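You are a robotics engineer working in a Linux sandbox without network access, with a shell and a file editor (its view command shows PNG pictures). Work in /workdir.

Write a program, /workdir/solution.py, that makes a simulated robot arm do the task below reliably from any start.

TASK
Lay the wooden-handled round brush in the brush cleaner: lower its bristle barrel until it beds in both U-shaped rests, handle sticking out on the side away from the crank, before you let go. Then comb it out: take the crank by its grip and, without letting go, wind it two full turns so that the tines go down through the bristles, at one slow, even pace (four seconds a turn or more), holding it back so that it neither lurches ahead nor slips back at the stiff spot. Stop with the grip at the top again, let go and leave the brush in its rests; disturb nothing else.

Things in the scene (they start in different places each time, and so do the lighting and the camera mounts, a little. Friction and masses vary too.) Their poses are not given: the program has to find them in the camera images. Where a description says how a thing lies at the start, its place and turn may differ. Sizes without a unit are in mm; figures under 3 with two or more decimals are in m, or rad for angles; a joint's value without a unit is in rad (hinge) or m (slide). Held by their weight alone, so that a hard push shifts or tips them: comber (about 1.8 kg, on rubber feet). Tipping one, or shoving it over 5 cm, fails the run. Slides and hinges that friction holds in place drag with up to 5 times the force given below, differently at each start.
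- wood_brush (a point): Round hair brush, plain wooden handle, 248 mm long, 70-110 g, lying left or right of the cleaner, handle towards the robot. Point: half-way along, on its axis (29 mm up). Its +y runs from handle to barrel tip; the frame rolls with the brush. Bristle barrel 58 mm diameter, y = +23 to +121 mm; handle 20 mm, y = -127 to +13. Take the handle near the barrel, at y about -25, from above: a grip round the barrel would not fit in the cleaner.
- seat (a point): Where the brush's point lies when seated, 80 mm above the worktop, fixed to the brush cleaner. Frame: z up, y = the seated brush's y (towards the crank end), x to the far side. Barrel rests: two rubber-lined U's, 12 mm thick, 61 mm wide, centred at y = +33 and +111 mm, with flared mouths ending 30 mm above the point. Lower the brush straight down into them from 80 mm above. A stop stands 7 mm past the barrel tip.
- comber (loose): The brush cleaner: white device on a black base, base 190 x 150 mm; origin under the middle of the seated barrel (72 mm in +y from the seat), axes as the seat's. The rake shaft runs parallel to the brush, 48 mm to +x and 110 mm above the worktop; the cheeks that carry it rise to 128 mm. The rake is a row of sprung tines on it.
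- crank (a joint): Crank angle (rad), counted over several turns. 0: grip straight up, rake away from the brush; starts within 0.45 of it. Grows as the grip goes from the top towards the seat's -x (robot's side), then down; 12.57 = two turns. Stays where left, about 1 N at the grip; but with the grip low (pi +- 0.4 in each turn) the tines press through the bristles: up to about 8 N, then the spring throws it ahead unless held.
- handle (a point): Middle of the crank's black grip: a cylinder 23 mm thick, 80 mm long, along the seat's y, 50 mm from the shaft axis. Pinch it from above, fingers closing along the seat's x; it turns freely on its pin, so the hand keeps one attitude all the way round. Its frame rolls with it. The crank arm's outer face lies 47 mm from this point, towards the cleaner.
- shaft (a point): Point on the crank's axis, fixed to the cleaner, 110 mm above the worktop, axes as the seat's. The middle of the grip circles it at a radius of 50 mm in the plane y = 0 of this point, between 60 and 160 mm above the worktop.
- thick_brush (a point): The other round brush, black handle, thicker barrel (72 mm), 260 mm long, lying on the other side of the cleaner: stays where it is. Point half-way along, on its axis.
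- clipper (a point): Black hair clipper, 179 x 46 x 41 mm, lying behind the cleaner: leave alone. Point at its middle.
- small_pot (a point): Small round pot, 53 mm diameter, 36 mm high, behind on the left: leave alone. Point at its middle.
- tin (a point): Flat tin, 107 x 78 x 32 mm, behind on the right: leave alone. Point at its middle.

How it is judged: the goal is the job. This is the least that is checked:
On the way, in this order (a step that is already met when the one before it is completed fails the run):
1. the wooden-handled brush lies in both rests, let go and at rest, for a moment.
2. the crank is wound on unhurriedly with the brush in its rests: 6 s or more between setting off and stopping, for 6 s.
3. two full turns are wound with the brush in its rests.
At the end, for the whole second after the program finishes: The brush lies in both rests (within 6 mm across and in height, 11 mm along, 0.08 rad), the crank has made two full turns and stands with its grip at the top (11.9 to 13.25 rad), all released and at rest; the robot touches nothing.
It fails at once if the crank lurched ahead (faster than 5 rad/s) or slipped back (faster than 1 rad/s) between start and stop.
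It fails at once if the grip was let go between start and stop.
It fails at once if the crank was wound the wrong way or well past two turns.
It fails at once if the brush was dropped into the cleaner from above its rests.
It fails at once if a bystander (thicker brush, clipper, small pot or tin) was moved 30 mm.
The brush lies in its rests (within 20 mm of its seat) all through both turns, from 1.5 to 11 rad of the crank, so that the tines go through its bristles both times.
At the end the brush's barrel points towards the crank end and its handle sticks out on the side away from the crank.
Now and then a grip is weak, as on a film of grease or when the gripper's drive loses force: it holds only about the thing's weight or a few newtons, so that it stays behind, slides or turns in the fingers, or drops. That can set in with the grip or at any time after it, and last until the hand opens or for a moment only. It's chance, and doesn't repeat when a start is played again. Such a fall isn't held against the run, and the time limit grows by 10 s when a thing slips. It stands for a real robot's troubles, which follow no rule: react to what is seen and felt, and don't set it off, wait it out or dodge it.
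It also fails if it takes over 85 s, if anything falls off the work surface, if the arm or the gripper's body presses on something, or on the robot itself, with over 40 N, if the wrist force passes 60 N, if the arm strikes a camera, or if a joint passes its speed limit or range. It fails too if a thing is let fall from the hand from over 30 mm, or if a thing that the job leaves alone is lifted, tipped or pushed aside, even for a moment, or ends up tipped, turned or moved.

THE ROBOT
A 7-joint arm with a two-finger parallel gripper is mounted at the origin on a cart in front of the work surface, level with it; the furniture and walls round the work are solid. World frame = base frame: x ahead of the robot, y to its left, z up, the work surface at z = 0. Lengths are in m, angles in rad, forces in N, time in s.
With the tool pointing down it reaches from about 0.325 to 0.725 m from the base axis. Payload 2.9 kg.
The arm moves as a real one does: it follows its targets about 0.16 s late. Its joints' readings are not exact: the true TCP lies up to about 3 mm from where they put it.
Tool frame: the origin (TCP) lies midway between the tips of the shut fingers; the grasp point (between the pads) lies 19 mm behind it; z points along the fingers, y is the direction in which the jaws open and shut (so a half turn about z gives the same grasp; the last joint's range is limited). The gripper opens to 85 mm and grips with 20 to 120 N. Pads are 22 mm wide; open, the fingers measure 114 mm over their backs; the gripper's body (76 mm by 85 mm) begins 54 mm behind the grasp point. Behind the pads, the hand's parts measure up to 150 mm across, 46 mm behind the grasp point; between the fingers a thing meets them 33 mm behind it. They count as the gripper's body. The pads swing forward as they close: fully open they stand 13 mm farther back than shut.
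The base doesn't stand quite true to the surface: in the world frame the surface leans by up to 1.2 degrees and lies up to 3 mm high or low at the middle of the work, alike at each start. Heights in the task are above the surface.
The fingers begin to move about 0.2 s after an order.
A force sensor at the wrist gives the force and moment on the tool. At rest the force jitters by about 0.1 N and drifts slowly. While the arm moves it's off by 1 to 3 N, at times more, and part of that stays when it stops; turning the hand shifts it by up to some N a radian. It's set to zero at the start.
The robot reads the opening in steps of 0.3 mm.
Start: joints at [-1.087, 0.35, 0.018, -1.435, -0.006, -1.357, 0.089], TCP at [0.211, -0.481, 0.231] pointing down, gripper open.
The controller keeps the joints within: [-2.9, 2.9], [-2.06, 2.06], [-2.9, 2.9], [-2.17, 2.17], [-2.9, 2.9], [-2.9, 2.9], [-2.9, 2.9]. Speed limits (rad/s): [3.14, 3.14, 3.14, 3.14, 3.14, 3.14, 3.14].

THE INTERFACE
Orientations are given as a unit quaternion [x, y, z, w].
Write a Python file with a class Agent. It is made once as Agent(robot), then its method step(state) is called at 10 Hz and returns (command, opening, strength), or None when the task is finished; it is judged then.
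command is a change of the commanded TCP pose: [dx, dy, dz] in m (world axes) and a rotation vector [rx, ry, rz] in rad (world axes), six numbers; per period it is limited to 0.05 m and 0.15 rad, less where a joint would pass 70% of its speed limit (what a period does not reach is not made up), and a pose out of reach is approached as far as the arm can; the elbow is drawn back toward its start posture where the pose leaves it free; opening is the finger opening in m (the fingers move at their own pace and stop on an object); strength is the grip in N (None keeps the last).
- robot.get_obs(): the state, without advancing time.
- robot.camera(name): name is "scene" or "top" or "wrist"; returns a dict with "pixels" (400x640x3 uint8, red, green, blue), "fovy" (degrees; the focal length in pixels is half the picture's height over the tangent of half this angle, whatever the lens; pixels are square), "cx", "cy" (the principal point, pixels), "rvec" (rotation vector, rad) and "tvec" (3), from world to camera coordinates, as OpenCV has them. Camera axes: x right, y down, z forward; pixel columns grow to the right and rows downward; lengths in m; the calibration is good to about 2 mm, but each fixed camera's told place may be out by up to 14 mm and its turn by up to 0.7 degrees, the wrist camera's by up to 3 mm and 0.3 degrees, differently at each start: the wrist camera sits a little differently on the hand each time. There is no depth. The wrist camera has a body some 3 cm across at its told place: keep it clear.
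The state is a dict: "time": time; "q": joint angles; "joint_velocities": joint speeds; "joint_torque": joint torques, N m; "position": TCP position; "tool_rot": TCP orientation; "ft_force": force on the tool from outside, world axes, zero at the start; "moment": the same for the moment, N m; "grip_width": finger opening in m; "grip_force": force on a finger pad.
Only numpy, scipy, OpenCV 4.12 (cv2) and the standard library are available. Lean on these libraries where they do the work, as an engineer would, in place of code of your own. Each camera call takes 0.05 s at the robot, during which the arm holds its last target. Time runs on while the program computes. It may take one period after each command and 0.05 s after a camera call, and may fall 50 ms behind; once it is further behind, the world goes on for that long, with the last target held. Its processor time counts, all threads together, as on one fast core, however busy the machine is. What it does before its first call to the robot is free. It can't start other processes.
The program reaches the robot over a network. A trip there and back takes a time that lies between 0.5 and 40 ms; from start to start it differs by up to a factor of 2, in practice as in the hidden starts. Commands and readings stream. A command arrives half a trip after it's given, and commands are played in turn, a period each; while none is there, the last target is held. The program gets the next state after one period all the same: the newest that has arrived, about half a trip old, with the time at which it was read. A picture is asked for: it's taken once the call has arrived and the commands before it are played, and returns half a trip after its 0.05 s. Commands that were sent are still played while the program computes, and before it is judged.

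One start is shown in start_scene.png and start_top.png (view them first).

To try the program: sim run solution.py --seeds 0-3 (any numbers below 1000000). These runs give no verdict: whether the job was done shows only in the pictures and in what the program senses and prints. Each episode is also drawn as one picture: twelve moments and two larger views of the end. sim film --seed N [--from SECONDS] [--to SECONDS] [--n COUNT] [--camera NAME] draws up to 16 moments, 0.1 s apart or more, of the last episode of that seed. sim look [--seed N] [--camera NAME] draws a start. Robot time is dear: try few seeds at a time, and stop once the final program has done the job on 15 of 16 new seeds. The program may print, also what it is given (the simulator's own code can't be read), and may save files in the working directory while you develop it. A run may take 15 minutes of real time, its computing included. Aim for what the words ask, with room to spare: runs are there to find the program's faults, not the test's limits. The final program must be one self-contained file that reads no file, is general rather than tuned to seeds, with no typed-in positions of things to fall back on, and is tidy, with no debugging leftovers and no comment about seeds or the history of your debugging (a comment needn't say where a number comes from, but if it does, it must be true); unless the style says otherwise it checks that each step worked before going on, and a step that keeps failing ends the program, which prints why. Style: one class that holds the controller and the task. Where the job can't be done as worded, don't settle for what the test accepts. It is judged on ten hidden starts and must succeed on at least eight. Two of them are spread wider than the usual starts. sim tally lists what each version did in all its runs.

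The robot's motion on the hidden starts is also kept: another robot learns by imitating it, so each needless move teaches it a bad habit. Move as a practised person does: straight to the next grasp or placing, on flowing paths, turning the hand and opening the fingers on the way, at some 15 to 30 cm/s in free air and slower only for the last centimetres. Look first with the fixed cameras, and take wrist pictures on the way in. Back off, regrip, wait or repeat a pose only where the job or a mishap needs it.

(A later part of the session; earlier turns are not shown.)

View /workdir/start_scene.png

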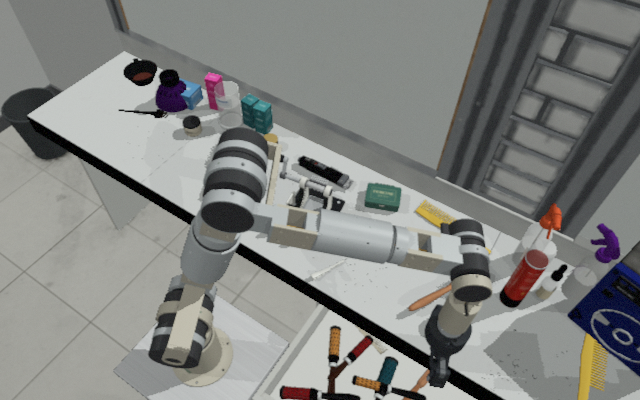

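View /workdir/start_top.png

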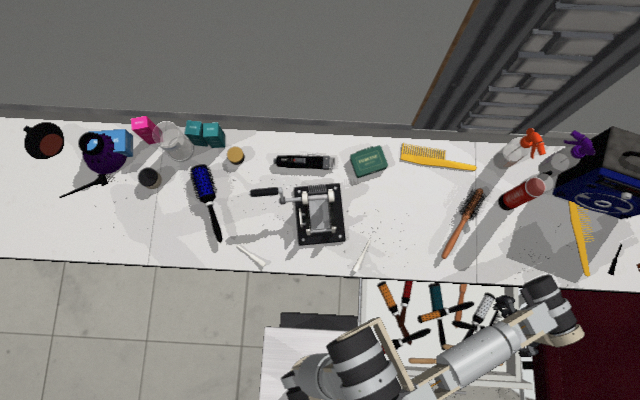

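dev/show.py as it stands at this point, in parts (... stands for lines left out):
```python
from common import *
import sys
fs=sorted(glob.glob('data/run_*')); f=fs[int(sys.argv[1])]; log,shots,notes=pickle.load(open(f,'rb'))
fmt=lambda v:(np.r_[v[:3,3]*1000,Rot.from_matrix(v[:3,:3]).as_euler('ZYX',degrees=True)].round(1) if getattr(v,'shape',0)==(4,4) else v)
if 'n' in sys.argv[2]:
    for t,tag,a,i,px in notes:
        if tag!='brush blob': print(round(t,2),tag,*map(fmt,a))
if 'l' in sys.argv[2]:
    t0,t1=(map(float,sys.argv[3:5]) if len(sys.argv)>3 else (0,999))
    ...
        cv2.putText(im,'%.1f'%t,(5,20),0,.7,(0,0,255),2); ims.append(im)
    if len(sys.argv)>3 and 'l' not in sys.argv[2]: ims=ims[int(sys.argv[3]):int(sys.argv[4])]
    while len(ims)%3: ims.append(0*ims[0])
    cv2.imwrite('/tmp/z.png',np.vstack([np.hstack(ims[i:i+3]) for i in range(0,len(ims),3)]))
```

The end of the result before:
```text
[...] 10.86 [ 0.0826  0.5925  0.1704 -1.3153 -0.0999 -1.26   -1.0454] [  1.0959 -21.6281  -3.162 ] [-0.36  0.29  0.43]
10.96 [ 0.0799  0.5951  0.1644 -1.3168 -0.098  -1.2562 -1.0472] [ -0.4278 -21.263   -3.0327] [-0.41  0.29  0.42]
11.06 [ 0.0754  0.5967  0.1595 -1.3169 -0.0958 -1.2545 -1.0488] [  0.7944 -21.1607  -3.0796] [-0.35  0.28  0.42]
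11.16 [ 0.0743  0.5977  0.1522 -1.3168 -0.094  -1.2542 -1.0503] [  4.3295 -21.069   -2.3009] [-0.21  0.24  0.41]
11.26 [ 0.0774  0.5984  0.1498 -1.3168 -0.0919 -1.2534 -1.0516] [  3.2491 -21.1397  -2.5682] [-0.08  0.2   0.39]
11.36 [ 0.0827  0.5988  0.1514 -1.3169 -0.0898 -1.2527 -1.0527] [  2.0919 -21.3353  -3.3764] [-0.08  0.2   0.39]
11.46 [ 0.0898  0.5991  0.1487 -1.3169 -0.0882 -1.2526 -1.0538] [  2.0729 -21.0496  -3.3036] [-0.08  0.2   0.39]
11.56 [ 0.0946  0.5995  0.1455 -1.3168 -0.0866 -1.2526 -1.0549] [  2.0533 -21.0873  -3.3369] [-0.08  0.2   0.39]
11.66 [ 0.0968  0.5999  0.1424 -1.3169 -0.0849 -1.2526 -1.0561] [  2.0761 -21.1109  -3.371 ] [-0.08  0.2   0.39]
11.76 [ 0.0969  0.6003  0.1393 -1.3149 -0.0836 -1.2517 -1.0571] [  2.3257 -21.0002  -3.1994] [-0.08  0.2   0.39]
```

```bash
cd /workdir/dev; cat > off2.py <<'E'
import sys; sys.path.insert(0,'/workdir')
from common import *
import solution as S
log,shots,notes=pickle.load(open(sorted(glob.glob('data/run_*'))[0],'rb'))
class R:
    def camera(s,n): return s.q
r=R(); a=S.Agent(r)
fmt=lambda v:(np.r_[v[:3,3]*1000,Rot.from_matrix(v[:3,:3]).as_euler('ZYX',degrees=True)].round(1) if getattr(v,'shape',0)==(4,4) else v)
a.note=lambda tag,*x,**k: print(tag,*map(fmt,x))
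def pic(i): a.state=shots[i][3]; r.q=shots[i][2]; return a.wrist_picture()
a.state=shots[1][3]; r.q=shots[1][2]; a.calibrate_mount(a.picture('wrist'))
a.in_hand=[n for n in notes if n[1]=='held'][0][2][3]
for i in range(5,11):
    v=pic(i); v.clear[:]=1; a.see_held(v)
cl=[n for n in notes if n[1]=='cleaner' and n[3]==11][0][2][0]
out=[]
for i,z in ((11,.080),(12,.080)):
    v=pic(i); k=5; X,Y=np.meshgrid(np.arange(-40,40,1/k),np.arange(-40,160,1/k),indexing='ij')
    im=a.sample(v.rgb,a.project(v,S.apply(cl,np.dstack([X/1000,Y/1000-.072,0*X+z]))))[:,:,::-1]; im=(255*(im/255)**.6).astype(np.uint8).copy()
    for y in range(-40,160,10): cv2.line(im,((y+40)*k,0),((y+40)*k,12),(0,0,255)); cv2.putText(im,str(y),((y+40)*k,24),0,.4,(0,0,255))
    out.append(im)
v=pic(11); v.clear[:]=1; a.brush=cl@S.frame(S.SEAT); a.see_brush(v); print(fmt(np.linalg.inv(cl@S.frame(S.SEAT))@a.brush))
cv2.imwrite('/tmp/z.png',np.vstack(out))
E
python3 off2.py
```

View /tmp/z.png

```text
mount [1.3722 1.1265 0.663 ] 33 36
held [ 528.4 -442.4   34.9  -86.6   -0.2   -0.3] 60 66 [  24.4    0.6  -19.    91.3    0.2 -179.8]
held [ 526.7 -444.9   84.2  -86.    -0.2   -2.1] 57 67 [ 23.8  -0.  -14.8  90.4   0.2 178.6]
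held [ 517.8 -231.9  189.7  -35.4    0.3    2.6] 57 67 [ 24.    0.  -15.   90.2   0.1 178.4]
held [ 516.2 -175.8  191.2  -22.3    0.3    4. ] 58 67 [ 24.    0.  -15.   90.2   0.1 178.5]
held [ 513.5 -151.9  179.5  -16.6    0.1    5.6] 56 67 [ 23.9   0.  -15.1  90.2   0.1 178.8]
held [ 513.3 -146.8  163.8  -15.9    0.2    6.8] 58 67 [ 23.8   0.  -15.   90.3   0.2 178.8]
brush [ 507.4 -149.7   75.3  -15.9    0.9   -0.3] 44 61
[-0.7 -0.4 -1.7  0.1 -0.   0.1]
```

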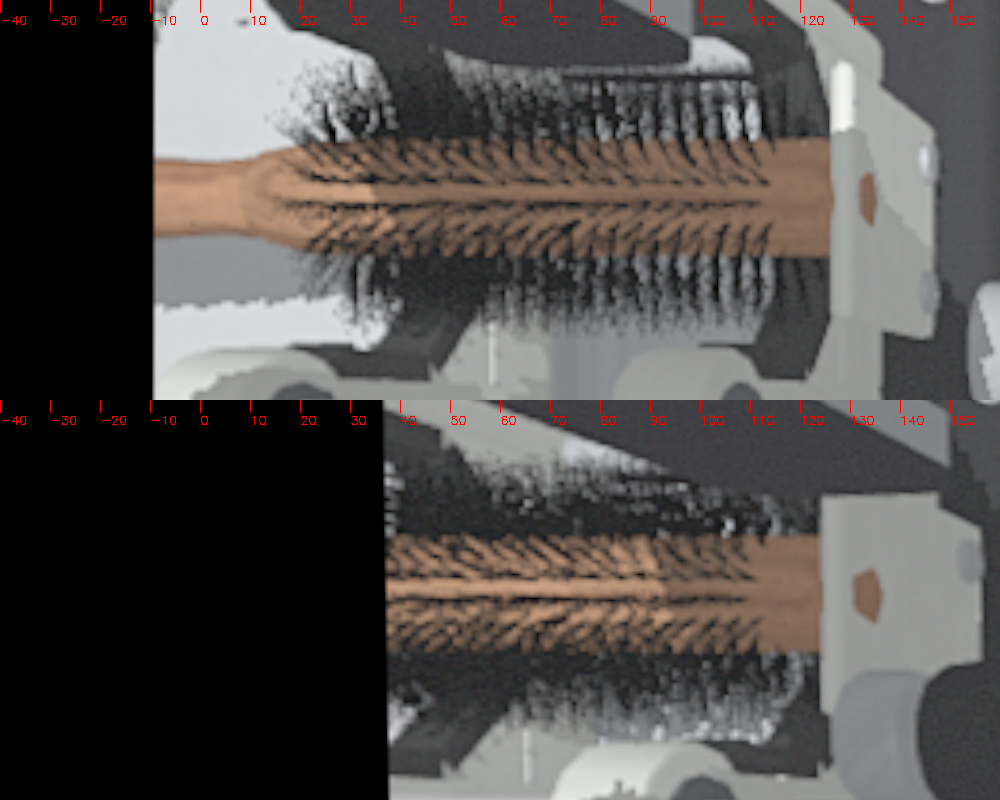

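```bash
cd /workdir; python3 - <<'E'
s=open('solution.py').read()
a=s.index('    def run(self):'); b=s.index('    # ------------------------------------------------------------------ pictures')
s=s[:a]+'''    def run(self):
        self.start_control()
        self.survey()
        for _ in range(TRIES):
            try:
                yield from self.pick_brush()
                yield from self.carry_brush()
                yield from self.seat_brush()
                yield from self.confirm_seated()
                break
            except Mishap as mishap:
                print(f"{self.state['time']:.1f} s: {mishap}")
                yield from self.recover_brush()
        else:
            raise RuntimeError("the brush could not be laid in its rests")
        yield from self.take_crank()
        yield from self.wind()
        yield from self.leave()

    def survey(self):
        top = self.picture("top")
        self.cleaner = self.find_cleaner(top)
        self.brush = self.find_brush(top)
        if self.brush is None:
            raise RuntimeError("the wooden brush is not to be seen")
        self.calibrate_mount(self.picture("wrist"))

    def over_brush(self, height=0.0):
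        pose = self.hand_pose(self.brush @ frame([0, GRASP_Y, -PINCH_DEPTH], HAND_ON_AXIS))
        return pose + UP * height

    def pick_brush(self):
        rough = self.brush[:3, 3].copy()
        yield from self.move(lambda: self.over_brush(0.19), FAST)
        self.opening = READY
        seen = False
        for height, speed in ((0.11, BRISK), (0.03, BRISK), (0.0, NEAR)):
            seen |= self.see_brush(self.wrist_picture())
            if not seen and height < 0.1:
                raise Mishap("the brush is not where it was seen")
            yield from self.move(lambda: self.over_brush(height), speed)
        yield from self.settle(self.over_brush, 0.006)
        if self.spot is None:
            self.spot = self.brush
            self.cleaner[:2, 3] += (self.brush[:3, 3] - rough)[:2]      # the top camera's error
        if not (yield from self.pinch(HANDLE_THICKNESS)):
            raise Mishap("the fingers missed the brush")
        self.in_hand = np.linalg.inv(self.tool()) @ self.brush

    def over_seat(self, height=0.0):
        brush = self.cleaner @ frame(SEAT + [0, -SHORT_OF_STOP, height])
        return self.hand_pose(brush @ np.linalg.inv(self.in_hand))

    def carrying(self, motion, every=5):
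        """Run a motion, checking by feel and now and then by sight that the brush is held."""
        for count, order in enumerate(motion, 1):
            yield order
            if self.state["grip_width"] < HANDLE_THICKNESS / 2:
                self.in_hand = None
                raise Mishap("the brush slipped out of the fingers")
            if every and count % every == 0:
                self.check_hold(self.wrist_picture())

    def check_hold(self, view):
        if not self.see_held(view):
            raise Mishap("the brush is out of place in the fingers")
        axis, origin = self.in_hand[:3, 1], self.in_hand[:3, 3]
        y = -origin[0] / axis[0]
        depth = -(origin + y * axis)[2]
        if abs(axis[2]) > 0.2 or not -0.045 < y < -0.012 or depth < 0.007:
            raise Mishap("the brush shifted in the fingers")

    def carry_brush(self):
        from_crank_side = apply(np.linalg.inv(self.cleaner), self.lead[:3])[1] > SEAT[1] + 0.03
        height = 0.155 if from_crank_side else 0.115
        lifted = self.lead.copy()
        lifted[2] = max(self.over_seat(height - 0.02)[2], lifted[2] + 0.08)
        yield from self.carrying(self.move(lambda: lifted, FAST))
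        yield from self.carrying(self.move(lambda: self.over_seat(height), FAST))

    def seat_brush(self):
        seen = False
        for height, speed in ((0.085, NEAR), (0.055, NEAR), (0.025, NEAR)):
            yield from self.carrying(self.move(lambda: self.over_seat(height), speed), 0)
            view = self.wrist_picture()
            self.check_hold(view)
            seen |= self.see_cleaner(view)
            if not seen and height < 0.08:
                raise Mishap("the rests are not to be seen")
        free = self.state["ft_force"]
        for height, speed in ((0.007, NEAR / 2), (-0.012, CREEP)):
            for order in self.carrying(self.move(lambda: self.over_seat(height), speed), 0):
                yield order
                if (self.state["ft_force"] - free)[2] > TOUCH:
                    break
            else:
                continue
            break
        self.halt()
        self.note("seat", (self.state["position"] - self.over_seat()[:3]) * 1000, self.state["ft_force"] - free)
        if self.state["position"][2] - self.over_seat()[2] > 0.007:
            raise Mishap("the brush stopped short of its rests")
        yield from self.release()

    def over_grip(self, angle, height=0.0, radius=CRANK_RADIUS):
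        grip = SHAFT + radius * np.array([-np.sin(angle), 0, np.cos(angle)])
        return self.hand_pose(self.cleaner @ frame(grip + [0, 0.002, height - PINCH_DEPTH], HAND_ON_AXIS))

    def confirm_seated(self):
        """Rise and set off for the crank, looking at the brush on the way."""
        lifted = self.lead.copy()
        lifted[2] = self.over_grip(0, 0.055)[2]
        yield from self.move(lambda: lifted, FAST)
        yield from self.move(lambda: (lifted + self.over_grip(0, 0.085)) / 2, FAST)
        if not self.is_seated(self.wrist_picture()):
            raise Mishap("the brush does not lie in its rests")

    def is_seated(self, view):
        seat = self.brush = self.cleaner @ frame(SEAT)
        self.see_cleaner(view)
        seat = self.brush = self.cleaner @ frame(SEAT)
        if not self.see_brush(view, lying=False):
            return False
        offset = np.linalg.inv(seat) @ self.brush
        self.note("seated", offset)
        return bool(np.all(abs(offset[:3, 3]) < [0.005, 0.010, 0.008]) and offset[1, 1] > np.cos(0.08))

    def recover_brush(self):
        raise RuntimeError("no recovery")
        yield

    def take_crank(self):
        yield from self.move(lambda: self.over_grip(0, 0.085), FAST)
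        for _ in range(TRIES):
            seen = False
            for height in (0.065, 0.04):
                yield from self.move(lambda: self.over_grip(self.crank, height), NEAR)
                view = self.wrist_picture()
                self.see_cleaner(view)
                seen |= self.see_crank(view)
            if seen:
                yield from self.move(lambda: self.over_grip(self.crank), NEAR)
                yield from self.settle(lambda: self.over_grip(self.crank), 0.004)
                self.free_force = self.state["ft_force"]
                if (yield from self.pinch(2 * GRIP_RADIUS, gently=True)):
                    return
                yield from self.release()
            yield from self.move(lambda: self.over_grip(self.crank, 0.085), NEAR)
        raise RuntimeError("the crank's grip could not be taken")

    def wind(self):
        """Go round twice at an even pace, yielding along the radius and the shaft.

        With the grip low the hand bears down on it, so that the cleaner's feet hold while the
        tines press through the bristles.
        """
        def bearing(angle):
            return BEAR_DOWN * max(-np.cos(angle), 0) ** 3

        axes = self.cleaner[:3, :3]
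        steps = round((4 * np.pi - self.crank) / (WIND_RATE * PERIOD))
        angles = np.linspace(self.crank, 4 * np.pi, steps + 1)
        give = np.zeros(6)
        for index in range(1, steps + SMOOTHING + 1):
            ahead, now = angles[np.clip([index, index - SMOOTHING], 0, steps)]
            outward = axes @ [-np.sin(now), 0, np.cos(now)]
            force = self.state["ft_force"] - self.free_force
            give[:3] += YIELD * (outward * (force @ outward + bearing(now)) + axes[:, 1] * (force @ axes[:, 1]))
            self.lead = self.over_grip(ahead, radius=CRANK_RADIUS + bearing(ahead) / STIFFNESS)
            self.note("wind", now, force @ outward, force @ np.cross(outward, axes[:, 1]), force @ axes, self.state["moment"] @ axes, give[:3] @ axes * 1000)
            yield self.command(give)
        self.lead = self.lead + give
        self.recent.extend([self.lead] * SMOOTHING)

    def leave(self):
        yield from self.release()
        yield from self.move(lambda: self.over_grip(0, 0.075), BRISK)
        yield from self.settle(lambda: self.over_grip(0, 0.075), 0.015)
        view = self.wrist_picture()
        seated = self.is_seated(view)
        if not (self.see_crank(view) and abs(self.crank) < 0.5):
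            raise RuntimeError("the crank's grip does not stand at the top")
        print(f"Done: grip {self.crank:+.2f} rad from the top, seated {seated}")

    # ------------------------------------------------------------------ the controller

    def tool(self):
        return frame(self.state["position"], Rotation.from_quat(self.state["tool_rot"]).as_matrix())

    @staticmethod
    def hand_pose(tool):
        """Pose vector of a tool frame, its yaw within half a turn of the arm's heading."""
        angles = Rotation.from_matrix(tool[:3, :3] @ DOWN).as_euler("ZYX")
        heading = np.arctan2(tool[1, 3], tool[0, 3])
        angles[0] = heading + (angles[0] - heading + np.pi) % (2 * np.pi) - np.pi
        return np.r_[tool[:3, 3], angles]

    def start_control(self):
        self.lead = self.hand_pose(self.tool())     # runs ahead along straight lines
        self.recent = deque([self.lead] * SMOOTHING, SMOOTHING)     # their mean rounds the corners
        self.trim = np.zeros(6)                     # makes up for the arm's steady error
        self.trims = 0
        self.sent = self.lead
        self.history = deque(maxlen=8)              # (time, path pose due then)

    def command(self, give=None):
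        """Advance the path by one period and give the order that follows it.

        give is an offset to the path for when the hand is in contact.
        """
        now, before = self.state["time"], np.mean(self.recent, axis=0)
        if self.history:
            self.history.append((max(now - PERIOD, self.history[-1][0]), self.history[-1][1]))
        self.history.append((now, before))
        self.recent.append(self.lead)
        if give is None:
            times, poses = zip(*self.history)
            due = np.array([np.interp(now - ARM_LAG, times, part) for part in np.transpose(poses)])
            self.trims += 1
            self.trim += max(1 / (self.trims + 4), 0.03) * np.clip(due - self.hand_pose(self.tool()), -0.008, 0.008)
        target = np.mean(self.recent, axis=0) + self.trim + (0 if give is None else give)
        turn = Rotation.from_euler("ZYX", target[3:]) * Rotation.from_euler("ZYX", self.sent[3:]).inv()
        change, self.sent = np.r_[target[:3] - self.sent[:3], turn.as_rotvec()], target
        return change, self.opening, self.strength

    def move(self, goal, speed):
        """Lead the path to goal(), which may shift on the way. The next move flows on from it."""
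        while True:
            gap = goal() - self.lead
            periods = max(np.linalg.norm(gap[:3]) / speed, np.linalg.norm(gap[3:]) / TURN_RATE) / PERIOD
            periods = max(round(periods), 1)
            self.lead = self.lead + gap / periods
            yield self.command()
            if periods == 1:
                return

    def settle(self, goal, within):
        """Wait, though not for long, until the hand is that near to goal()."""
        for _ in range(SMOOTHING + 6):
            self.lead = goal()
            if np.linalg.norm(self.lead[:3] - self.state["position"]) < within:
                return
            yield self.command()

    def halt(self):
        """Stop at the height where the hand is now."""
        self.lead = np.mean(self.recent, axis=0)
        self.lead[2] = self.state["position"][2]
        self.recent.extend([self.lead] * SMOOTHING)

    def pinch(self, thickness, gently=False):
        """Close the fingers; whether they stopped on something of that thickness."""
        self.strength = STRENGTH
        for opening in thickness + np.array([0.009, 0.006, 0.003, 0.0]) if gently else ():
            self.opening = opening
            yield self.command(0)
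        self.opening = 0.0
        for _ in range(12):
            yield self.command(0)
            if self.state["grip_force"] > STRENGTH / 2:
                break
        return abs(self.state["grip_width"] - thickness) < 0.005

    def release(self):
        self.opening, self.in_hand = READY, None
        for _ in range(15):
            yield self.command(0)
            if self.state["grip_width"] > 0.028:
                return
        raise RuntimeError("the fingers do not open")

'''+s[b:]
s=s.replace('''FAST, NEAR, CREEP = 0.27, 0.10, 0.02    # m/s''','''FAST, BRISK, NEAR, CREEP = 0.27, 0.21, 0.11, 0.02   # m/s
TOUCH = 2.5                         # N''')
s=s.replace('''WIDE, READY''','''HAND_ON_AXIS = np.array([[0, 1, 0], [1, 0, 0], [0, 0, -1.0]])     # camera towards the thing's +y
UP = np.array([0, 0, 1.0, 0, 0, 0])
WIDE, READY''')
s=s.replace("STRENGTH = 80","STRENGTH = 100").replace("GRASP_Y = -0.025","GRASP_Y = -0.025\nHANDLE_THICKNESS = 0.019")
s=s.replace("WIND_RATE = 2 * np.pi / 5.0         # rad/s",'''SHORT_OF_STOP = 0.003
WIND_RATE = 2 * np.pi / 5.5         # rad/s
BEAR_DOWN = 15.0                    # N
STIFFNESS = 5000.0                  # N/m of arm, pads and cleaner together
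YIELD = 0.00006                     # m per N and period


class Mishap(Exception):
    """A step that went wrong and may be tried again."""''')
s=s.replace('''        self.crank = 0.0

    def step''','''        self.spot = None                # where the brush lay at first
        self.crank = 0.0
        self.strength = STRENGTH

    def step''')
s=s.replace('''        if not found:
            raise RuntimeError("the wooden brush is not to be seen")
        return min(found)[2]''','''        return min(found)[2] if found else None''')
a=s.index('    def wrist_picture'); b=s.index('    def note(self')
s=s[:a]+'''    def wrist_picture(self):
        view = self.picture("wrist")
        view.tool = np.linalg.inv(view.to_camera) @ self.camera_on_hand
        return view

    def see_brush(self, view, lying=True):
        view.clear[:] = 1
        shifts = np.mgrid[-0.04:0.041:0.002, -0.04:0.041:0.004, 0:1].reshape(3, -1).T
        guess = self.brush @ frame(self.search(view, view.warmth, self.brush_edges, self.brush, shifts))
        spread = [0.01, 0.01, 0.002, 0.01, 1e-5, 0.1] if lying else [0.01, 0.01, 0.004, 0.03, 1e-5, 0.1]
        pose, agree, shown = self.fit(view, view.warmth, self.brush_edges, guess, spread, (10, 5, 3, 2))
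        self.note("brush", pose, agree, shown, view=view, model=self.brush_edges)
        if agree > max(25, shown / 2):
            self.brush = pose
        return self.brush is pose

    def see_held(self, view):
        view.clear[:] = 1
        pose, agree, shown = self.fit(view, view.warmth, self.brush_edges, view.tool @ self.in_hand,
                                      [0.003, 0.01, 0.005, 0.1, 1e-5, 0.03], (10, 5, 2))
        self.note("held", pose, agree, shown, np.linalg.inv(view.tool) @ pose, view=view, model=self.brush_edges)
        if agree <= max(25, shown / 2):
            return False
        self.in_hand = np.linalg.inv(view.tool) @ pose
        return True

    def see_cleaner(self, view):
        half = self.state["grip_width"] / 2 - 0.002
        finger = ((half, -0.005), (half + 0.012, -0.005), (half, -0.07), (0.08, -0.07))
        for side in (-1, 1):
            self.hide(view, view.tool, [(x, side * y, z) for x in (-0.012, 0.012) for y, z in finger])
        brush = self.brush if self.in_hand is None else view.tool @ self.in_hand
        ring = [(np.cos(a), np.sin(a)) for a in np.arange(12) * np.pi / 6]
        for radius, ends in ((0.013, (-0.127, 0.03)), (BARREL_RADIUS, (0.026, 0.12))):
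            self.hide(view, brush, [(radius * c, y, radius * s) for c, s in ring for y in ends])
        shifts = np.mgrid[-0.02:0.021:0.002, -0.02:0.021:0.002, 0:1].reshape(3, -1).T
        guess = self.cleaner @ frame(self.search(view, view.grey, self.cleaner_edges, self.cleaner, shifts))
        pose, agree, shown = self.fit(view, view.grey, self.cleaner_edges, guess,
                                      [0.01, 0.01, 0.005, 0.002, 0.002, 0.05], (8, 4, 2))
        self.note("cleaner", pose, agree, shown, view=view, model=self.cleaner_edges)
        if agree > max(30, 0.45 * shown):
            self.cleaner = pose
        return self.cleaner is pose

    def see_crank(self, view):
        view.clear[:] = 1
        angles = np.linspace(-0.6, 0.6, 61)
        shifts = CRANK_RADIUS * np.c_[-np.sin(angles), 0 * angles, np.cos(angles) - 1]
        top = self.cleaner @ frame(SHAFT + [0, 0, CRANK_RADIUS])
        guess = top @ frame(self.search(view, view.grey, self.grip_edges, top, shifts))
        pose, agree, shown = self.fit(view, view.grey, self.grip_edges, guess,
                                      [0.005, 1e-5, 0.001, 1e-5, 1e-5, 0.005], (5, 2))
        x = apply(np.linalg.inv(top), pose[:3, 3])[0]
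        self.note("crank", pose, agree, shown, np.arcsin(-x / CRANK_RADIUS), view=view, model=self.grip_edges)
        if agree > 18:
            self.crank = np.arcsin(-x / CRANK_RADIUS)
        return agree > 18

'''+s[b:]
s=s.replace("TOP_NORMAL = np.array([0.012, 0.004, 1.0])\nTOP_HEIGHT = 0.004 ","TOP_NORMAL = np.array([0.012, 0.012, 1.0])\nTOP_HEIGHT = 0.003 ")
open('solution.py','w').write(s)
t=open('dev/show.py').read()
t=t.replace("if tag!='brush blob':","if tag not in('brush blob','wind'):")
t+='''if 'w' in sys.argv[2]:
    L={l['st']['time']:l for l in log}
    for t,tag,a,i,px in [n for n in notes if n[1]=='wind'][::int(sys.argv[3]) if len(sys.argv)==4 else 1]:
        s=L[t]['st']; print('%.2f th%.2f rad%5.1f tan%5.1f'%(t,a[0],a[1],a[2]),*[x.round(1) for x in a[3:]],(s['position']*1000).round(1),'w%.1f f%.0f'%(s['grip_width']*1000,s['grip_force']))
'''
open('dev/show.py','w').write(t)
E
dev/go.sh 0; cd dev; python3 show.py -1 nw
```

```text
seed 0: ran (24.68 s, 0.07 s of it while the program computed)
  peaks (forces smoothed over 0.04 s; joint_speed as a share of its limit): {'wrist_N': 15.85, 'joint_speed': 0.49}
  printed:
    Done: grip -0.04 rad from the top, seated False
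seed 0 drawn, picture: /workdir/pics/film_5_0.png
1 run
0.0 cleaner match 0.6413569 [np.float64(0.5350000000000004), np.float64(-0.0799999999999994), np.float64(-0.3141592653589793)]
0.0 mount [1.4963 1.1462 0.654 ] 32 36
1.28 brush [ 529.  -443.1   32.5  -85.2   -0.6   -0.9] 90 91
1.73 brush [ 528.7 -443.1   33.3  -85.4   -0.6   -0.7] 104 111
2.19 brush [ 528.9 -444.    34.9  -85.5   -0.6   -0.3] 104 109
3.94 held [ 526.2 -443.8   86.5  -87.1   -0.5    0.7] 57 68 [  24.2    0.6  -16.5   91.5    0.2 -178.6]
4.5 held [ 524.5 -394.9  175.2  -75.1   -0.9    0.6] 55 68 [  24.     0.6  -15.9   91.5    0.2 -178.6]
5.05 held [ 520.  -258.7  186.8  -43.1    0.1   -0.6] 56 68 [  23.5    0.6  -15.4   91.6    0.2 -179.3]
5.51 held [ 514.7 -164.4  188.5  -20.2    0.3   -0.9] 55 68 [  23.4    0.6  -15.2   91.6    0.2 -179.3]
5.51 cleaner [528.8 -81.4  -2.6 -15.9   0.5  -0.8] 42 46
5.86 held [ 511.9 -150.7  167.3  -16.1    0.1   -1. ] 56 68 [  23.5    0.6  -15.5   91.6    0.2 -179.3]
5.86 cleaner [528.9 -82.   -2.3 -16.    0.7  -0.7] 40 54
6.21 held [ 509.4 -153.5  133.4  -16.2    0.5   -0.8] 56 68 [  23.7    0.6  -15.6   91.5    0.2 -179.4]
6.21 cleaner [529.3 -82.   -2.2 -16.1   0.8  -0.6] 44 61
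7.17 seat [0.1782 0.2677 2.134 ] [-0.6729  0.2928  6.5969]
8.47 cleaner [528.6 -80.8  -2.7 -16.    0.7  -0.6] 100 121
8.47 brush [ 508.5 -153.9   78.1  -15.6    0.7   -0.9] 104 126
8.47 seated [-0.2 -4.7  0.   0.5  0.  -0.3]
9.22 cleaner [525.8 -80.6  -3.5 -16.    0.7  -0.6] 71 108
9.22 crank [603.9  60.1 152.3 -15.9   0.7  -0.6] 44 48 0.27700550950940933
9.57 cleaner [525.6 -81.5  -4.8 -16.    0.8  -0.7] 59 83
9.57 crank [603.4  59.3 151.5 -15.9   0.8  -0.7] 37 48 0.28432971921906963
23.32 cleaner [525.7 -82.2  -5.5 -15.9   0.8  -0.7] 37 63
23.32 brush [ 509.8 -157.3   75.4  -12.     0.9   -0.9] 9 18
23.32 crank [618.9  54.4 151.9 -15.9   0.8  -0.7] 30 48 -0.03943337968127557
11.12 th0.28 rad  2.9 tan -2.5 [1.6 0.8 3.5] [ 0.2 -0.3  0. ] [-0.   0.   0.2] [603.   61.8 133.4] w20.5 f98
11.22 th0.28 rad  1.9 tan -2.8 [2.2 0.7 2.6] [ 0.1 -0.4  0. ] [-0.1  0.1  0.3] [602.8  61.9 133.5] w20.5 f98
11.32 th0.28 rad  0.8 tan -2.6 [2.2 0.2 1.5] [ 0.1 -0.4  0. ] [-0.1  0.1  0.3] [602.5  61.9 133.5] w20.5 f98
11.43 th0.28 rad  7.4 tan -3.1 [ 0.9 -0.4  7.9] [-0.1 -0.1 -0. ] [-0.2  0.1  0.7] [602.   62.2 132.8] w20.5 f98
11.53 th0.40 rad 10.1 tan -2.2 [-1.8 -0.3 10.2] [-0.1  0.3 -0. ] [-0.5  0.1  1.3] [597.1  63.7 130.4] w20.5 f98
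11.62 th0.51 rad  9.3 tan -2.5 [-2.4 -0.8  9.3] [-0.1  0.4  0. ] [-0.7  0.   1.8] [592.5  64.8 128. ] w20.5 f98
11.72 th0.63 rad  6.2 tan -3.2 [-1.1 -0.9  6.9] [-0.1  0.2  0. ] [-0.9 -0.   2.1] [587.9  66.  125. ] w20.5 f98
11.82 th0.74 rad  3.4 tan -2.6 [-0.4 -0.8  4.3] [-0.1  0.   0. ] [-1.1 -0.1  2.2] [583.7  67.  121.4] w20.5 f98
11.93 th0.85 rad  1.4 tan -3.2 [ 1.1 -1.2  3.3] [-0.2 -0.1  0. ] [-1.1 -0.2  2.3] [580.5  67.9 117.9] w20.5 f98
12.03 th0.97 rad -2.3 tan -2.7 [ 3.4 -1.2  1. ] [-0.1 -0.6  0. ] [-1.  -0.2  2.2] [577.9  68.4 114.6] w20.5 f98
12.12 th1.08 rad -4.9 tan -3.0 [5.8 0.  0.3] [ 0. -1.  0.] [-0.8 -0.2  2.1] [575.4  69.1 110.8] w20.5 f98
12.22 th1.19 rad -4.5 tan -2.7 [5.2 0.2 0.8] [ 0.  -0.9  0. ] [-0.5 -0.2  2. ] [573.1  69.6 106.5] w20.5 f98
12.32 th1.31 rad -4.1 tan -2.4 [4.6 0.4 1.3] [ 0.  -0.8  0. ] [-0.3 -0.2  1.9] [571.7  69.9 102.7] w20.5 f98
12.43 th1.42 rad -3.5 tan -2.6 [3.8 0.1 2. ] [-0.1 -0.7  0. ] [-0.1 -0.2  1.9] [570.9  70.1  99.5] w20.5 f98
12.53 th1.54 rad -2.6 tan -2.5 [ 2.7 -0.2  2.4] [-0.2 -0.5  0. ] [ 0.1 -0.2  1.9] [569.7  70.4  93.7] w20.5 f98
12.62 th1.65 rad -1.9 tan -2.6 [ 1.7 -1.   2.8] [-0.2 -0.3  0. ] [ 0.2 -0.3  1.9] [569.1  70.5  86.9] w20.5 f98
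12.72 th1.76 rad -1.7 tan -2.9 [ 1.2 -1.4  3.1] [-0.3 -0.2  0. ] [ 0.3 -0.3  1.9] [569.4  70.3  80.3] w20.5 f98
12.82 th1.88 rad -1.6 tan -2.7 [ 0.8 -1.7  3. ] [-0.3 -0.1  0. ] [ 0.4 -0.4  1.9] [570.4  69.9  74.1] w20.5 f98
12.93 th1.99 rad -3.7 tan -2.4 [ 2.4 -1.5  3.7] [-0.2 -0.4  0. ] [ 0.5 -0.5  2. ] [572.   69.3  68.2] w20.5 f98
13.03 th2.10 rad -7.6 tan -2.2 [ 5.4 -1.1  5.8] [-0.1 -0.9 -0. ] [ 0.8 -0.6  2.2] [574.1  68.6  62.6] w20.5 f98
13.12 th2.22 rad -7.3 tan -3.0 [ 4.  -0.5  6.8] [-0.1 -0.7 -0. ] [ 1.  -0.6  2.3] [576.8  67.7  57.8] w20.5 f98
13.22 th2.33 rad -7.4 tan -2.5 [ 3.6 -1.   6.9] [-0.2 -0.6 -0. ] [ 1.1 -0.7  2.4] [580.   66.8  53.4] w20.5 f98
13.32 th2.45 rad -7.9 tan -2.5 [ 3.2 -1.2  7.7] [-0.2 -0.6 -0. ] [ 1.1 -0.8  2.5] [583.6  65.7  49.3] w20.5 f98
13.43 th2.56 rad -8.4 tan -2.9 [ 2.2 -0.2  8.6] [-0.2 -0.4  0. ] [ 1.1 -0.8  2.5] [587.7  64.6  45.7] w20.5 f98
13.53 th2.67 rad -8.3 tan -2.9 [ 1.1 -0.5  8.7] [-0.2 -0.3  0. ] [ 1.1 -0.8  2.3] [592.4  63.2  42.5] w20.5 f98
13.62 th2.79 rad -8.2 tan -2.4 [ 0.6 -1.2  8.5] [-0.3 -0.1  0. ] [ 1.  -0.9  2.1] [597.8  61.7  39.6] w20.5 f99
13.72 th2.90 rad-11.5 tan -7.4 [-4.5 -1.9 12.9] [-0.6  0.7 -0. ] [ 0.9 -1.   2. ] [600.4  61.7  37.5] w20.5 f99
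13.82 th3.01 rad-12.0 tan -9.3 [-7.7 -2.9 13.1] [-0.9  1.3 -0.1] [ 0.9 -1.2  1.8] [603.6  61.6  35.2] w20.5 f99
13.93 th3.13 rad-12.6 tan -9.2 [-9.  -3.7 12.7] [-1.   1.5 -0.1] [ 0.9 -1.4  1.7] [607.8  60.6  33.9] w20.5 f99
14.03 th3.24 rad-12.3 tan -7.4 [-8.6 -3.3 11.5] [-0.9  1.4 -0.1] [ 0.9 -1.6  1.5] [613.3  58.6  33.6] w20.5 f99
14.12 th3.35 rad-12.0 tan -4.3 [-6.7 -2.2 10.8] [-0.6  1.2  0. ] [ 1.  -1.7  1.4] [619.6  56.2  34.4] w20.5 f99
14.22 th3.47 rad -9.9 tan -1.6 [-4.7 -1.8  8.9] [-0.4  0.8  0. ] [ 1.  -1.8  1.2] [625.9  53.9  36.2] w20.5 f99
14.32 th3.58 rad -6.4 tan -0.8 [-3.4 -1.7  5.5] [-0.4  0.6  0. ] [ 1.1 -1.9  1. ] [631.1  52.5  37.8] w20.5 f98
14.43 th3.70 rad -4.0 tan -3.5 [-5.1 -1.8  1.6] [-0.3  0.8  0. ] [ 1.3 -2.   0.7] [635.2  51.4  39.5] w20.5 f98
14.53 th3.81 rad -0.8 tan -3.2 [-3.  -0.5 -1.4] [-0.1  0.5 -0. ] [ 1.5 -2.1  0.4] [641.6  49.6  43. ] w20.5 f98
14.62 th3.92 rad  1.5 tan -3.8 [-1.6  0.1 -3.7] [ 0.1  0.3 -0. ] [ 1.8 -2.   0.1] [647.6  48.   47.6] w20.5 f98
14.72 th4.04 rad  2.0 tan -3.6 [-0.7  0.3 -4.1] [ 0.1  0.1 -0. ] [ 2.1 -2.  -0.1] [652.7  46.6  52.6] w20.5 f98
14.82 th4.15 rad  1.4 tan -3.7 [-0.8  0.8 -3.9] [ 0.1  0.1 -0.1] [ 2.3 -2.  -0.2] [656.7  45.6  57.8] w20.5 f98
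14.93 th4.26 rad  1.6 tan -3.9 [-0.3  0.4 -4.2] [ 0.2  0.1 -0.1] [ 2.4 -2.  -0.3] [659.8  44.8  63.1] w20.5 f98
15.03 th4.38 rad  0.5 tan -3.8 [-0.8  0.5 -3.7] [ 0.2  0.1 -0.1] [ 2.5 -1.9 -0.3] [662.1  44.3  68.4] w20.5 f98
15.12 th4.49 rad -0.5 tan -3.5 [-1.2  0.7 -3.4] [ 0.1  0.2 -0.1] [ 2.5 -1.9 -0.3] [663.6  43.9  73. ] w20.5 f98
15.22 th4.61 rad -0.1 tan -3.4 [-0.5  0.8 -3.3] [ 0.2  0.1 -0.1] [ 2.5 -1.8 -0.3] [664.4  43.7  76.7] w20.5 f98
15.32 th4.72 rad -0.9 tan -4.4 [-0.8  0.7 -4.5] [ 0.2  0.1 -0.1] [ 2.4 -1.8 -0.3] [664.8  43.7  80. ] w20.5 f98
15.43 th4.83 rad  0.4 tan -3.6 [ 0.8  2.  -3.6] [ 0.3 -0.1 -0.1] [ 2.4 -1.7 -0.3] [665.2  43.6  86.6] w20.5 f98
15.53 th4.95 rad -0.9 tan -3.7 [ 0.   3.  -3.8] [ 0.6 -0.  -0.1] [ 2.4 -1.5 -0.3] [664.7  43.8  93.9] w20.5 f98
15.62 th5.06 rad -0.4 tan -3.7 [ 0.9  4.2 -3.7] [ 0.7 -0.  -0.1] [ 2.4 -1.2 -0.3] [663.5  43.7 100.5] w20.5 f98
15.72 th5.17 rad -3.1 tan -3.4 [-1.3  3.4 -4.4] [ 0.7  0.3 -0.1] [ 2.2 -1.  -0.4] [661.9  43.3 106.9] w20.5 f98
15.82 th5.29 rad -3.9 tan -3.2 [-1.6  1.8 -4.8] [ 0.5  0.3 -0.1] [ 2.  -0.9 -0.5] [659.6  43.4 113.2] w20.5 f98
15.93 th5.40 rad -4.3 tan -3.8 [-0.8  2.1 -5.7] [ 0.4  0.2 -0.1] [ 1.8 -0.8 -0.7] [656.6  45.1 117.3] w20.5 f98
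16.02 th5.52 rad -2.7 tan -3.8 [ 0.8  1.6 -4.6] [ 0.4 -0.1 -0.1] [ 1.7 -0.7 -0.8] [653.5  46.1 121.1] w20.5 f98
16.12 th5.63 rad -2.5 tan -3.6 [ 1.4  2.5 -4.2] [ 0.5 -0.2 -0. ] [ 1.6 -0.6 -0.9] [649.2  47.9 124.9] w20.5 f98
16.23 th5.74 rad -1.4 tan -3.6 [ 2.4  3.3 -3. ] [ 0.6 -0.4 -0. ] [ 1.6 -0.4 -1. ] [644.2  49.8 128.2] w20.5 f98
16.32 th5.86 rad  0.4 tan -3.3 [ 3.1  3.5 -1. ] [ 0.6 -0.5 -0. ] [ 1.6 -0.2 -1. ] [638.8  51.4 131.1] w20.5 f98
16.43 th5.97 rad  1.2 tan -3.1 [3.4 3.  0.2] [ 0.6 -0.6 -0. ] [ 1.6  0.  -0.9] [633.9  52.8 133.2] w20.5 f98
16.52 th6.08 rad  2.5 tan -3.3 [3.7 3.6 1.8] [ 0.6 -0.7 -0. ] [ 1.6  0.2 -0.8] [628.8  54.3 134.7] w20.5 f99
16.62 th6.20 rad  2.9 tan -3.2 [3.5 3.2 2.6] [ 0.5 -0.6 -0. ] [ 1.6  0.4 -0.6] [623.5  55.9 135.6] w20.5 f99
16.73 th6.31 rad  4.1 tan -3.1 [3.  3.2 4.2] [ 0.4 -0.6 -0. ] [ 1.6  0.6 -0.3] [618.   57.4 135.8] w20.5 f99
16.82 th6.43 rad  5.6 tan -3.6 [2.7 2.5 6.1] [ 0.3 -0.4 -0. ] [ 1.6  0.8 -0. ] [612.4  59.1 135.4] w20.5 f99
16.93 th6.54 rad  4.5 tan -3.6 [2.3 1.6 5.3] [ 0.3 -0.3 -0. ] [1.5 0.9 0.3] [606.9  60.6 134.4] w20.5 f99
17.02 th6.65 rad  4.6 tan -3.2 [1.3 1.4 5.4] [ 0.2 -0.3 -0. ] [1.4 1.  0.5] [601.5  62.1 132.7] w20.5 f99
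17.12 th6.77 rad  4.7 tan -3.2 [0.7 0.8 5.7] [ 0.1 -0.2 -0. ] [1.3 1.  0.8] [596.3  63.6 130.4] w20.5 f99
17.23 th6.88 rad  3.4 tan -3.0 [ 0.6 -0.1  4.5] [-0.  -0.1 -0. ] [1.2 1.  0.9] [591.5  64.9 127.5] w20.5 f99
17.32 th6.99 rad  3.4 tan -2.7 [-0.2  0.1  4.3] [ 0. -0. -0.] [1.  1.  1.1] [587.2  66.  124.2] w20.5 f99
17.43 th7.11 rad  2.6 tan -2.5 [-0.2 -0.1  3.6] [-0. -0. -0.] [0.9 1.  1.2] [583.2  67.1 120.4] w20.5 f99
17.52 th7.22 rad  1.8 tan -2.2 [-0.2  0.4  2.9] [-0. -0. -0.] [0.8 1.  1.3] [579.7  68.  116.2] w20.5 f99
17.62 th7.34 rad  1.4 tan -2.3 [-0.1  0.4  2.7] [-0. -0. -0.] [0.8 1.1 1.3] [576.7  68.7 111.7] w20.5 f99
17.73 th7.45 rad  1.4 tan -2.4 [-0.4  0.1  2.7] [-0. -0. -0.] [0.7 1.1 1.3] [574.2  69.3 106.8] w20.5 f99
17.82 th7.56 rad  0.3 tan -2.9 [0.5 0.3 2.9] [ 0.  -0.1 -0. ] [0.7 1.1 1.3] [572.6  69.7 102.6] w20.5 f99
17.93 th7.68 rad  0.3 tan -2.8 [0.2 0.4 2.8] [-0. -0.  0.] [0.6 1.1 1.3] [571.5  70.   99. ] w20.5 f99
18.02 th7.79 rad  0.2 tan -3.0 [ 0.  -0.9  3. ] [-0.2 -0.  -0. ] [0.6 1.1 1.3] [570.6  70.2  94.5] w20.5 f99
18.12 th7.90 rad -0.3 tan -2.6 [ 0.2 -1.2  2.6] [-0.2 -0.1 -0. ] [0.6 1.  1.3] [569.8  70.3  87.9] w20.5 f99
18.23 th8.02 rad -0.3 tan -2.7 [-0.2 -2.8  2.7] [-0.4 -0.  -0. ] [0.7 0.8 1.3] [570.   70.1  81.3] w20.5 f99
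18.32 th8.13 rad -1.0 tan -3.1 [ 0.1 -2.6  3.2] [-0.4  0.  -0.1] [0.7 0.7 1.4] [570.8  69.7  75.1] w20.5 f99
18.43 th8.24 rad -1.2 tan -3.4 [-0.2 -2.3  3.5] [-0.4 -0.  -0.1] [0.7 0.5 1.4] [572.4  69.2  69.3] w20.5 f99
18.52 th8.36 rad -2.9 tan -3.1 [ 1.1 -2.2  4.1] [-0.4 -0.2 -0.1] [0.8 0.4 1.4] [574.7  68.4  63.5] w20.5 f99
18.62 th8.47 rad -4.4 tan -2.7 [ 2.  -0.5  4.7] [-0.2 -0.5 -0.2] [0.9 0.4 1.5] [577.3  67.5  58.3] w20.5 f99
18.73 th8.59 rad -5.3 tan -2.8 [ 2.1 -1.2  5.6] [-0.2 -0.4 -0.2] [0.9 0.3 1.5] [580.4  66.6  53.9] w20.5 f99
18.82 th8.70 rad -6.2 tan -3.0 [ 1.9 -0.7  6.6] [-0.3 -0.4 -0.1] [0.9 0.2 1.5] [584.   65.5  49.7] w20.5 f99
18.93 th8.81 rad -7.6 tan -2.4 [ 2.4 -1.4  7.6] [-0.3 -0.4 -0.1] [0.9 0.2 1.5] [588.1  64.3  46. ] w20.5 f99
19.02 th8.93 rad -7.8 tan -2.9 [ 1.2 -1.4  8.3] [-0.3 -0.3 -0.1] [0.8 0.1 1.3] [592.6  63.   42.7] w20.5 f99
19.12 th9.04 rad -8.6 tan -3.1 [ 0.3 -2.   9.1] [-0.4 -0.1 -0.1] [ 0.7 -0.   1.1] [597.9  61.5  39.8] w20.5 f99
19.23 th9.15 rad-11.3 tan -8.0 [-4.7 -2.1 13. ] [-0.7  0.7 -0.1] [ 0.7 -0.2  1. ] [601.   61.3  37.6] w20.5 f100
19.32 th9.27 rad-11.5 tan -9.4 [-7.5 -3.2 12.9] [-1.   1.3 -0.2] [ 0.7 -0.4  0.8] [604.1  61.6  35. ] w20.5 f100
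19.43 th9.38 rad-12.7 tan -9.1 [-8.6 -2.8 13. ] [-1.   1.5 -0.2] [ 0.7 -0.5  0.7] [608.8  60.2  33.8] w20.5 f100
19.52 th9.50 rad-12.8 tan -7.1 [-8.  -3.4 12.2] [-0.9  1.4 -0.2] [ 0.7 -0.7  0.6] [614.2  58.3  33.3] w20.5 f100
19.62 th9.61 rad-12.1 tan -4.6 [-6.8 -2.8 11.1] [-0.9  1.1 -0.1] [ 0.7 -0.9  0.5] [620.1  56.3  33.9] w20.5 f100
19.73 th9.72 rad-11.5 tan -2.2 [-5.5 -3.  10.3] [-0.7  0.9 -0.1] [ 0.7 -1.1  0.4] [626.3  54.1  35.4] w20.5 f100
19.82 th9.84 rad-10.1 tan -0.7 [-4.7 -3.3  9. ] [-0.6  0.8 -0.1] [ 0.8 -1.3  0.3] [631.9  52.1  37.5] w20.5 f100
19.93 th9.95 rad -7.9 tan -2.5 [-6.1 -3.4  5.6] [-0.7  1.  -0.1] [ 0.8 -1.5  0.2] [635.6  51.1  39.1] w20.5 f99
20.02 th10.06 rad -4.2 tan -2.8 [-4.7 -3.2  1.7] [-0.6  0.8 -0.1] [ 0.9 -1.7  0. ] [639.4  50.   41.2] w20.5 f99
20.12 th10.18 rad -0.2 tan -3.6 [-2.8 -3.1 -2.3] [-0.5  0.5 -0. ] [ 1.2 -1.9 -0.2] [643.6  48.9  44. ] w20.5 f98
20.23 th10.29 rad  3.1 tan -4.6 [-0.6 -2.2 -5.5] [-0.4  0.  -0.1] [ 1.5 -2.  -0.5] [649.1  47.4  48.7] w20.5 f98
20.32 th10.41 rad  3.6 tan -3.8 [ 0.9 -1.3 -5.2] [-0.2 -0.1 -0.1] [ 1.8 -2.1 -0.7] [654.8  45.9  54.7] w20.5 f98
20.43 th10.52 rad  2.5 tan -3.6 [ 0.6 -0.6 -4.4] [-0.2 -0.1 -0.1] [ 2.  -2.1 -0.8] [659.   44.8  60.6] w20.5 f98
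20.52 th10.63 rad  2.3 tan -3.5 [ 0.9 -0.3 -4. ] [ 0.  -0.1 -0.1] [ 2.2 -2.1 -0.9] [661.8  44.1  66.2] w20.5 f98
20.62 th10.75 rad  2.1 tan -3.9 [ 1.1  1.  -4.3] [ 0.2 -0.1 -0.1] [ 2.3 -2.1 -0.9] [663.5  43.6  71.1] w20.5 f98
20.73 th10.86 rad  1.7 tan -4.1 [ 1.1  1.7 -4.3] [ 0.3 -0.2 -0.1] [ 2.4 -2.  -0.9] [664.5  43.4  75.2] w20.5 f98
20.82 th10.97 rad  2.8 tan -4.3 [ 2.7  1.6 -4.4] [ 0.3 -0.5 -0.1] [ 2.6 -1.9 -0.9] [665.   43.3  78.6] w20.5 f98
20.93 th11.09 rad  2.7 tan -4.8 [ 3.2  1.9 -4.5] [ 0.4 -0.6 -0. ] [ 2.7 -1.8 -0.9] [665.2  43.3  84.6] w20.5 f98
21.02 th11.20 rad  2.6 tan -3.8 [ 3.3  2.2 -3.1] [ 0.4 -0.6 -0.1] [ 2.9 -1.6 -0.9] [664.9  43.6  92. ] w20.5 f98
21.12 th11.32 rad  2.5 tan -3.6 [ 3.5  2.7 -2.6] [ 0.4 -0.6 -0.1] [ 3.  -1.5 -0.8] [663.8  44.   98.7] w20.5 f98
21.23 th11.43 rad  0.9 tan -3.6 [ 2.3  1.5 -2.9] [ 0.3 -0.3 -0.1] [ 3.1 -1.4 -0.8] [662.   44.6 104.8] w20.5 f98
21.32 th11.54 rad -3.3 tan -3.4 [-1.1  1.2 -4.6] [ 0.3  0.2 -0.2] [ 2.9 -1.3 -0.9] [659.4  45.4 110.8] w20.5 f98
21.43 th11.66 rad -3.7 tan -3.7 [-0.7  2.  -5.2] [ 0.4  0.2 -0.2] [ 2.7 -1.2 -1.1] [656.8  45.9 115.4] w20.5 f98
21.52 th11.77 rad -4.4 tan -3.0 [-1.   1.3 -5.3] [ 0.2  0.1 -0.1] [ 2.6 -1.1 -1.3] [654.   46.6 119.4] w20.5 f98
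21.62 th11.88 rad -3.0 tan -3.7 [ 1.   1.9 -4.7] [ 0.3 -0.1 -0. ] [ 2.4 -1.  -1.4] [650.5  47.9 123. ] w20.5 f98
21.73 th12.00 rad -1.6 tan -3.3 [ 1.9  3.  -3.1] [ 0.5 -0.3 -0. ] [ 2.4 -0.8 -1.5] [645.9  49.4 126.7] w20.5 f98
21.82 th12.11 rad -0.2 tan -3.8 [ 3.3  3.5 -1.8] [ 0.6 -0.5 -0. ] [ 2.4 -0.6 -1.5] [640.8  50.9 129.9] w20.5 f98
21.93 th12.23 rad  1.7 tan -3.2 [3.6 3.9 0.5] [ 0.6 -0.6  0. ] [ 2.4 -0.4 -1.4] [636.1  52.3 132.2] w20.5 f99
22.02 th12.34 rad  1.8 tan -3.1 [3.4 3.6 1.1] [ 0.6 -0.6  0. ] [ 2.4 -0.2 -1.3] [631.2  53.7 133.9] w20.5 f99
22.12 th12.45 rad  2.2 tan -3.4 [3.6 3.1 1.8] [ 0.6 -0.6  0. ] [ 2.5  0.  -1.2] [626.7  55.  135. ] w20.5 f99
22.23 th12.57 rad  2.8 tan -3.4 [3.4 3.2 2.8] [ 0.5 -0.6  0. ] [ 2.5  0.2 -1. ] [623.4  55.9 135.5] w20.5 f99
```

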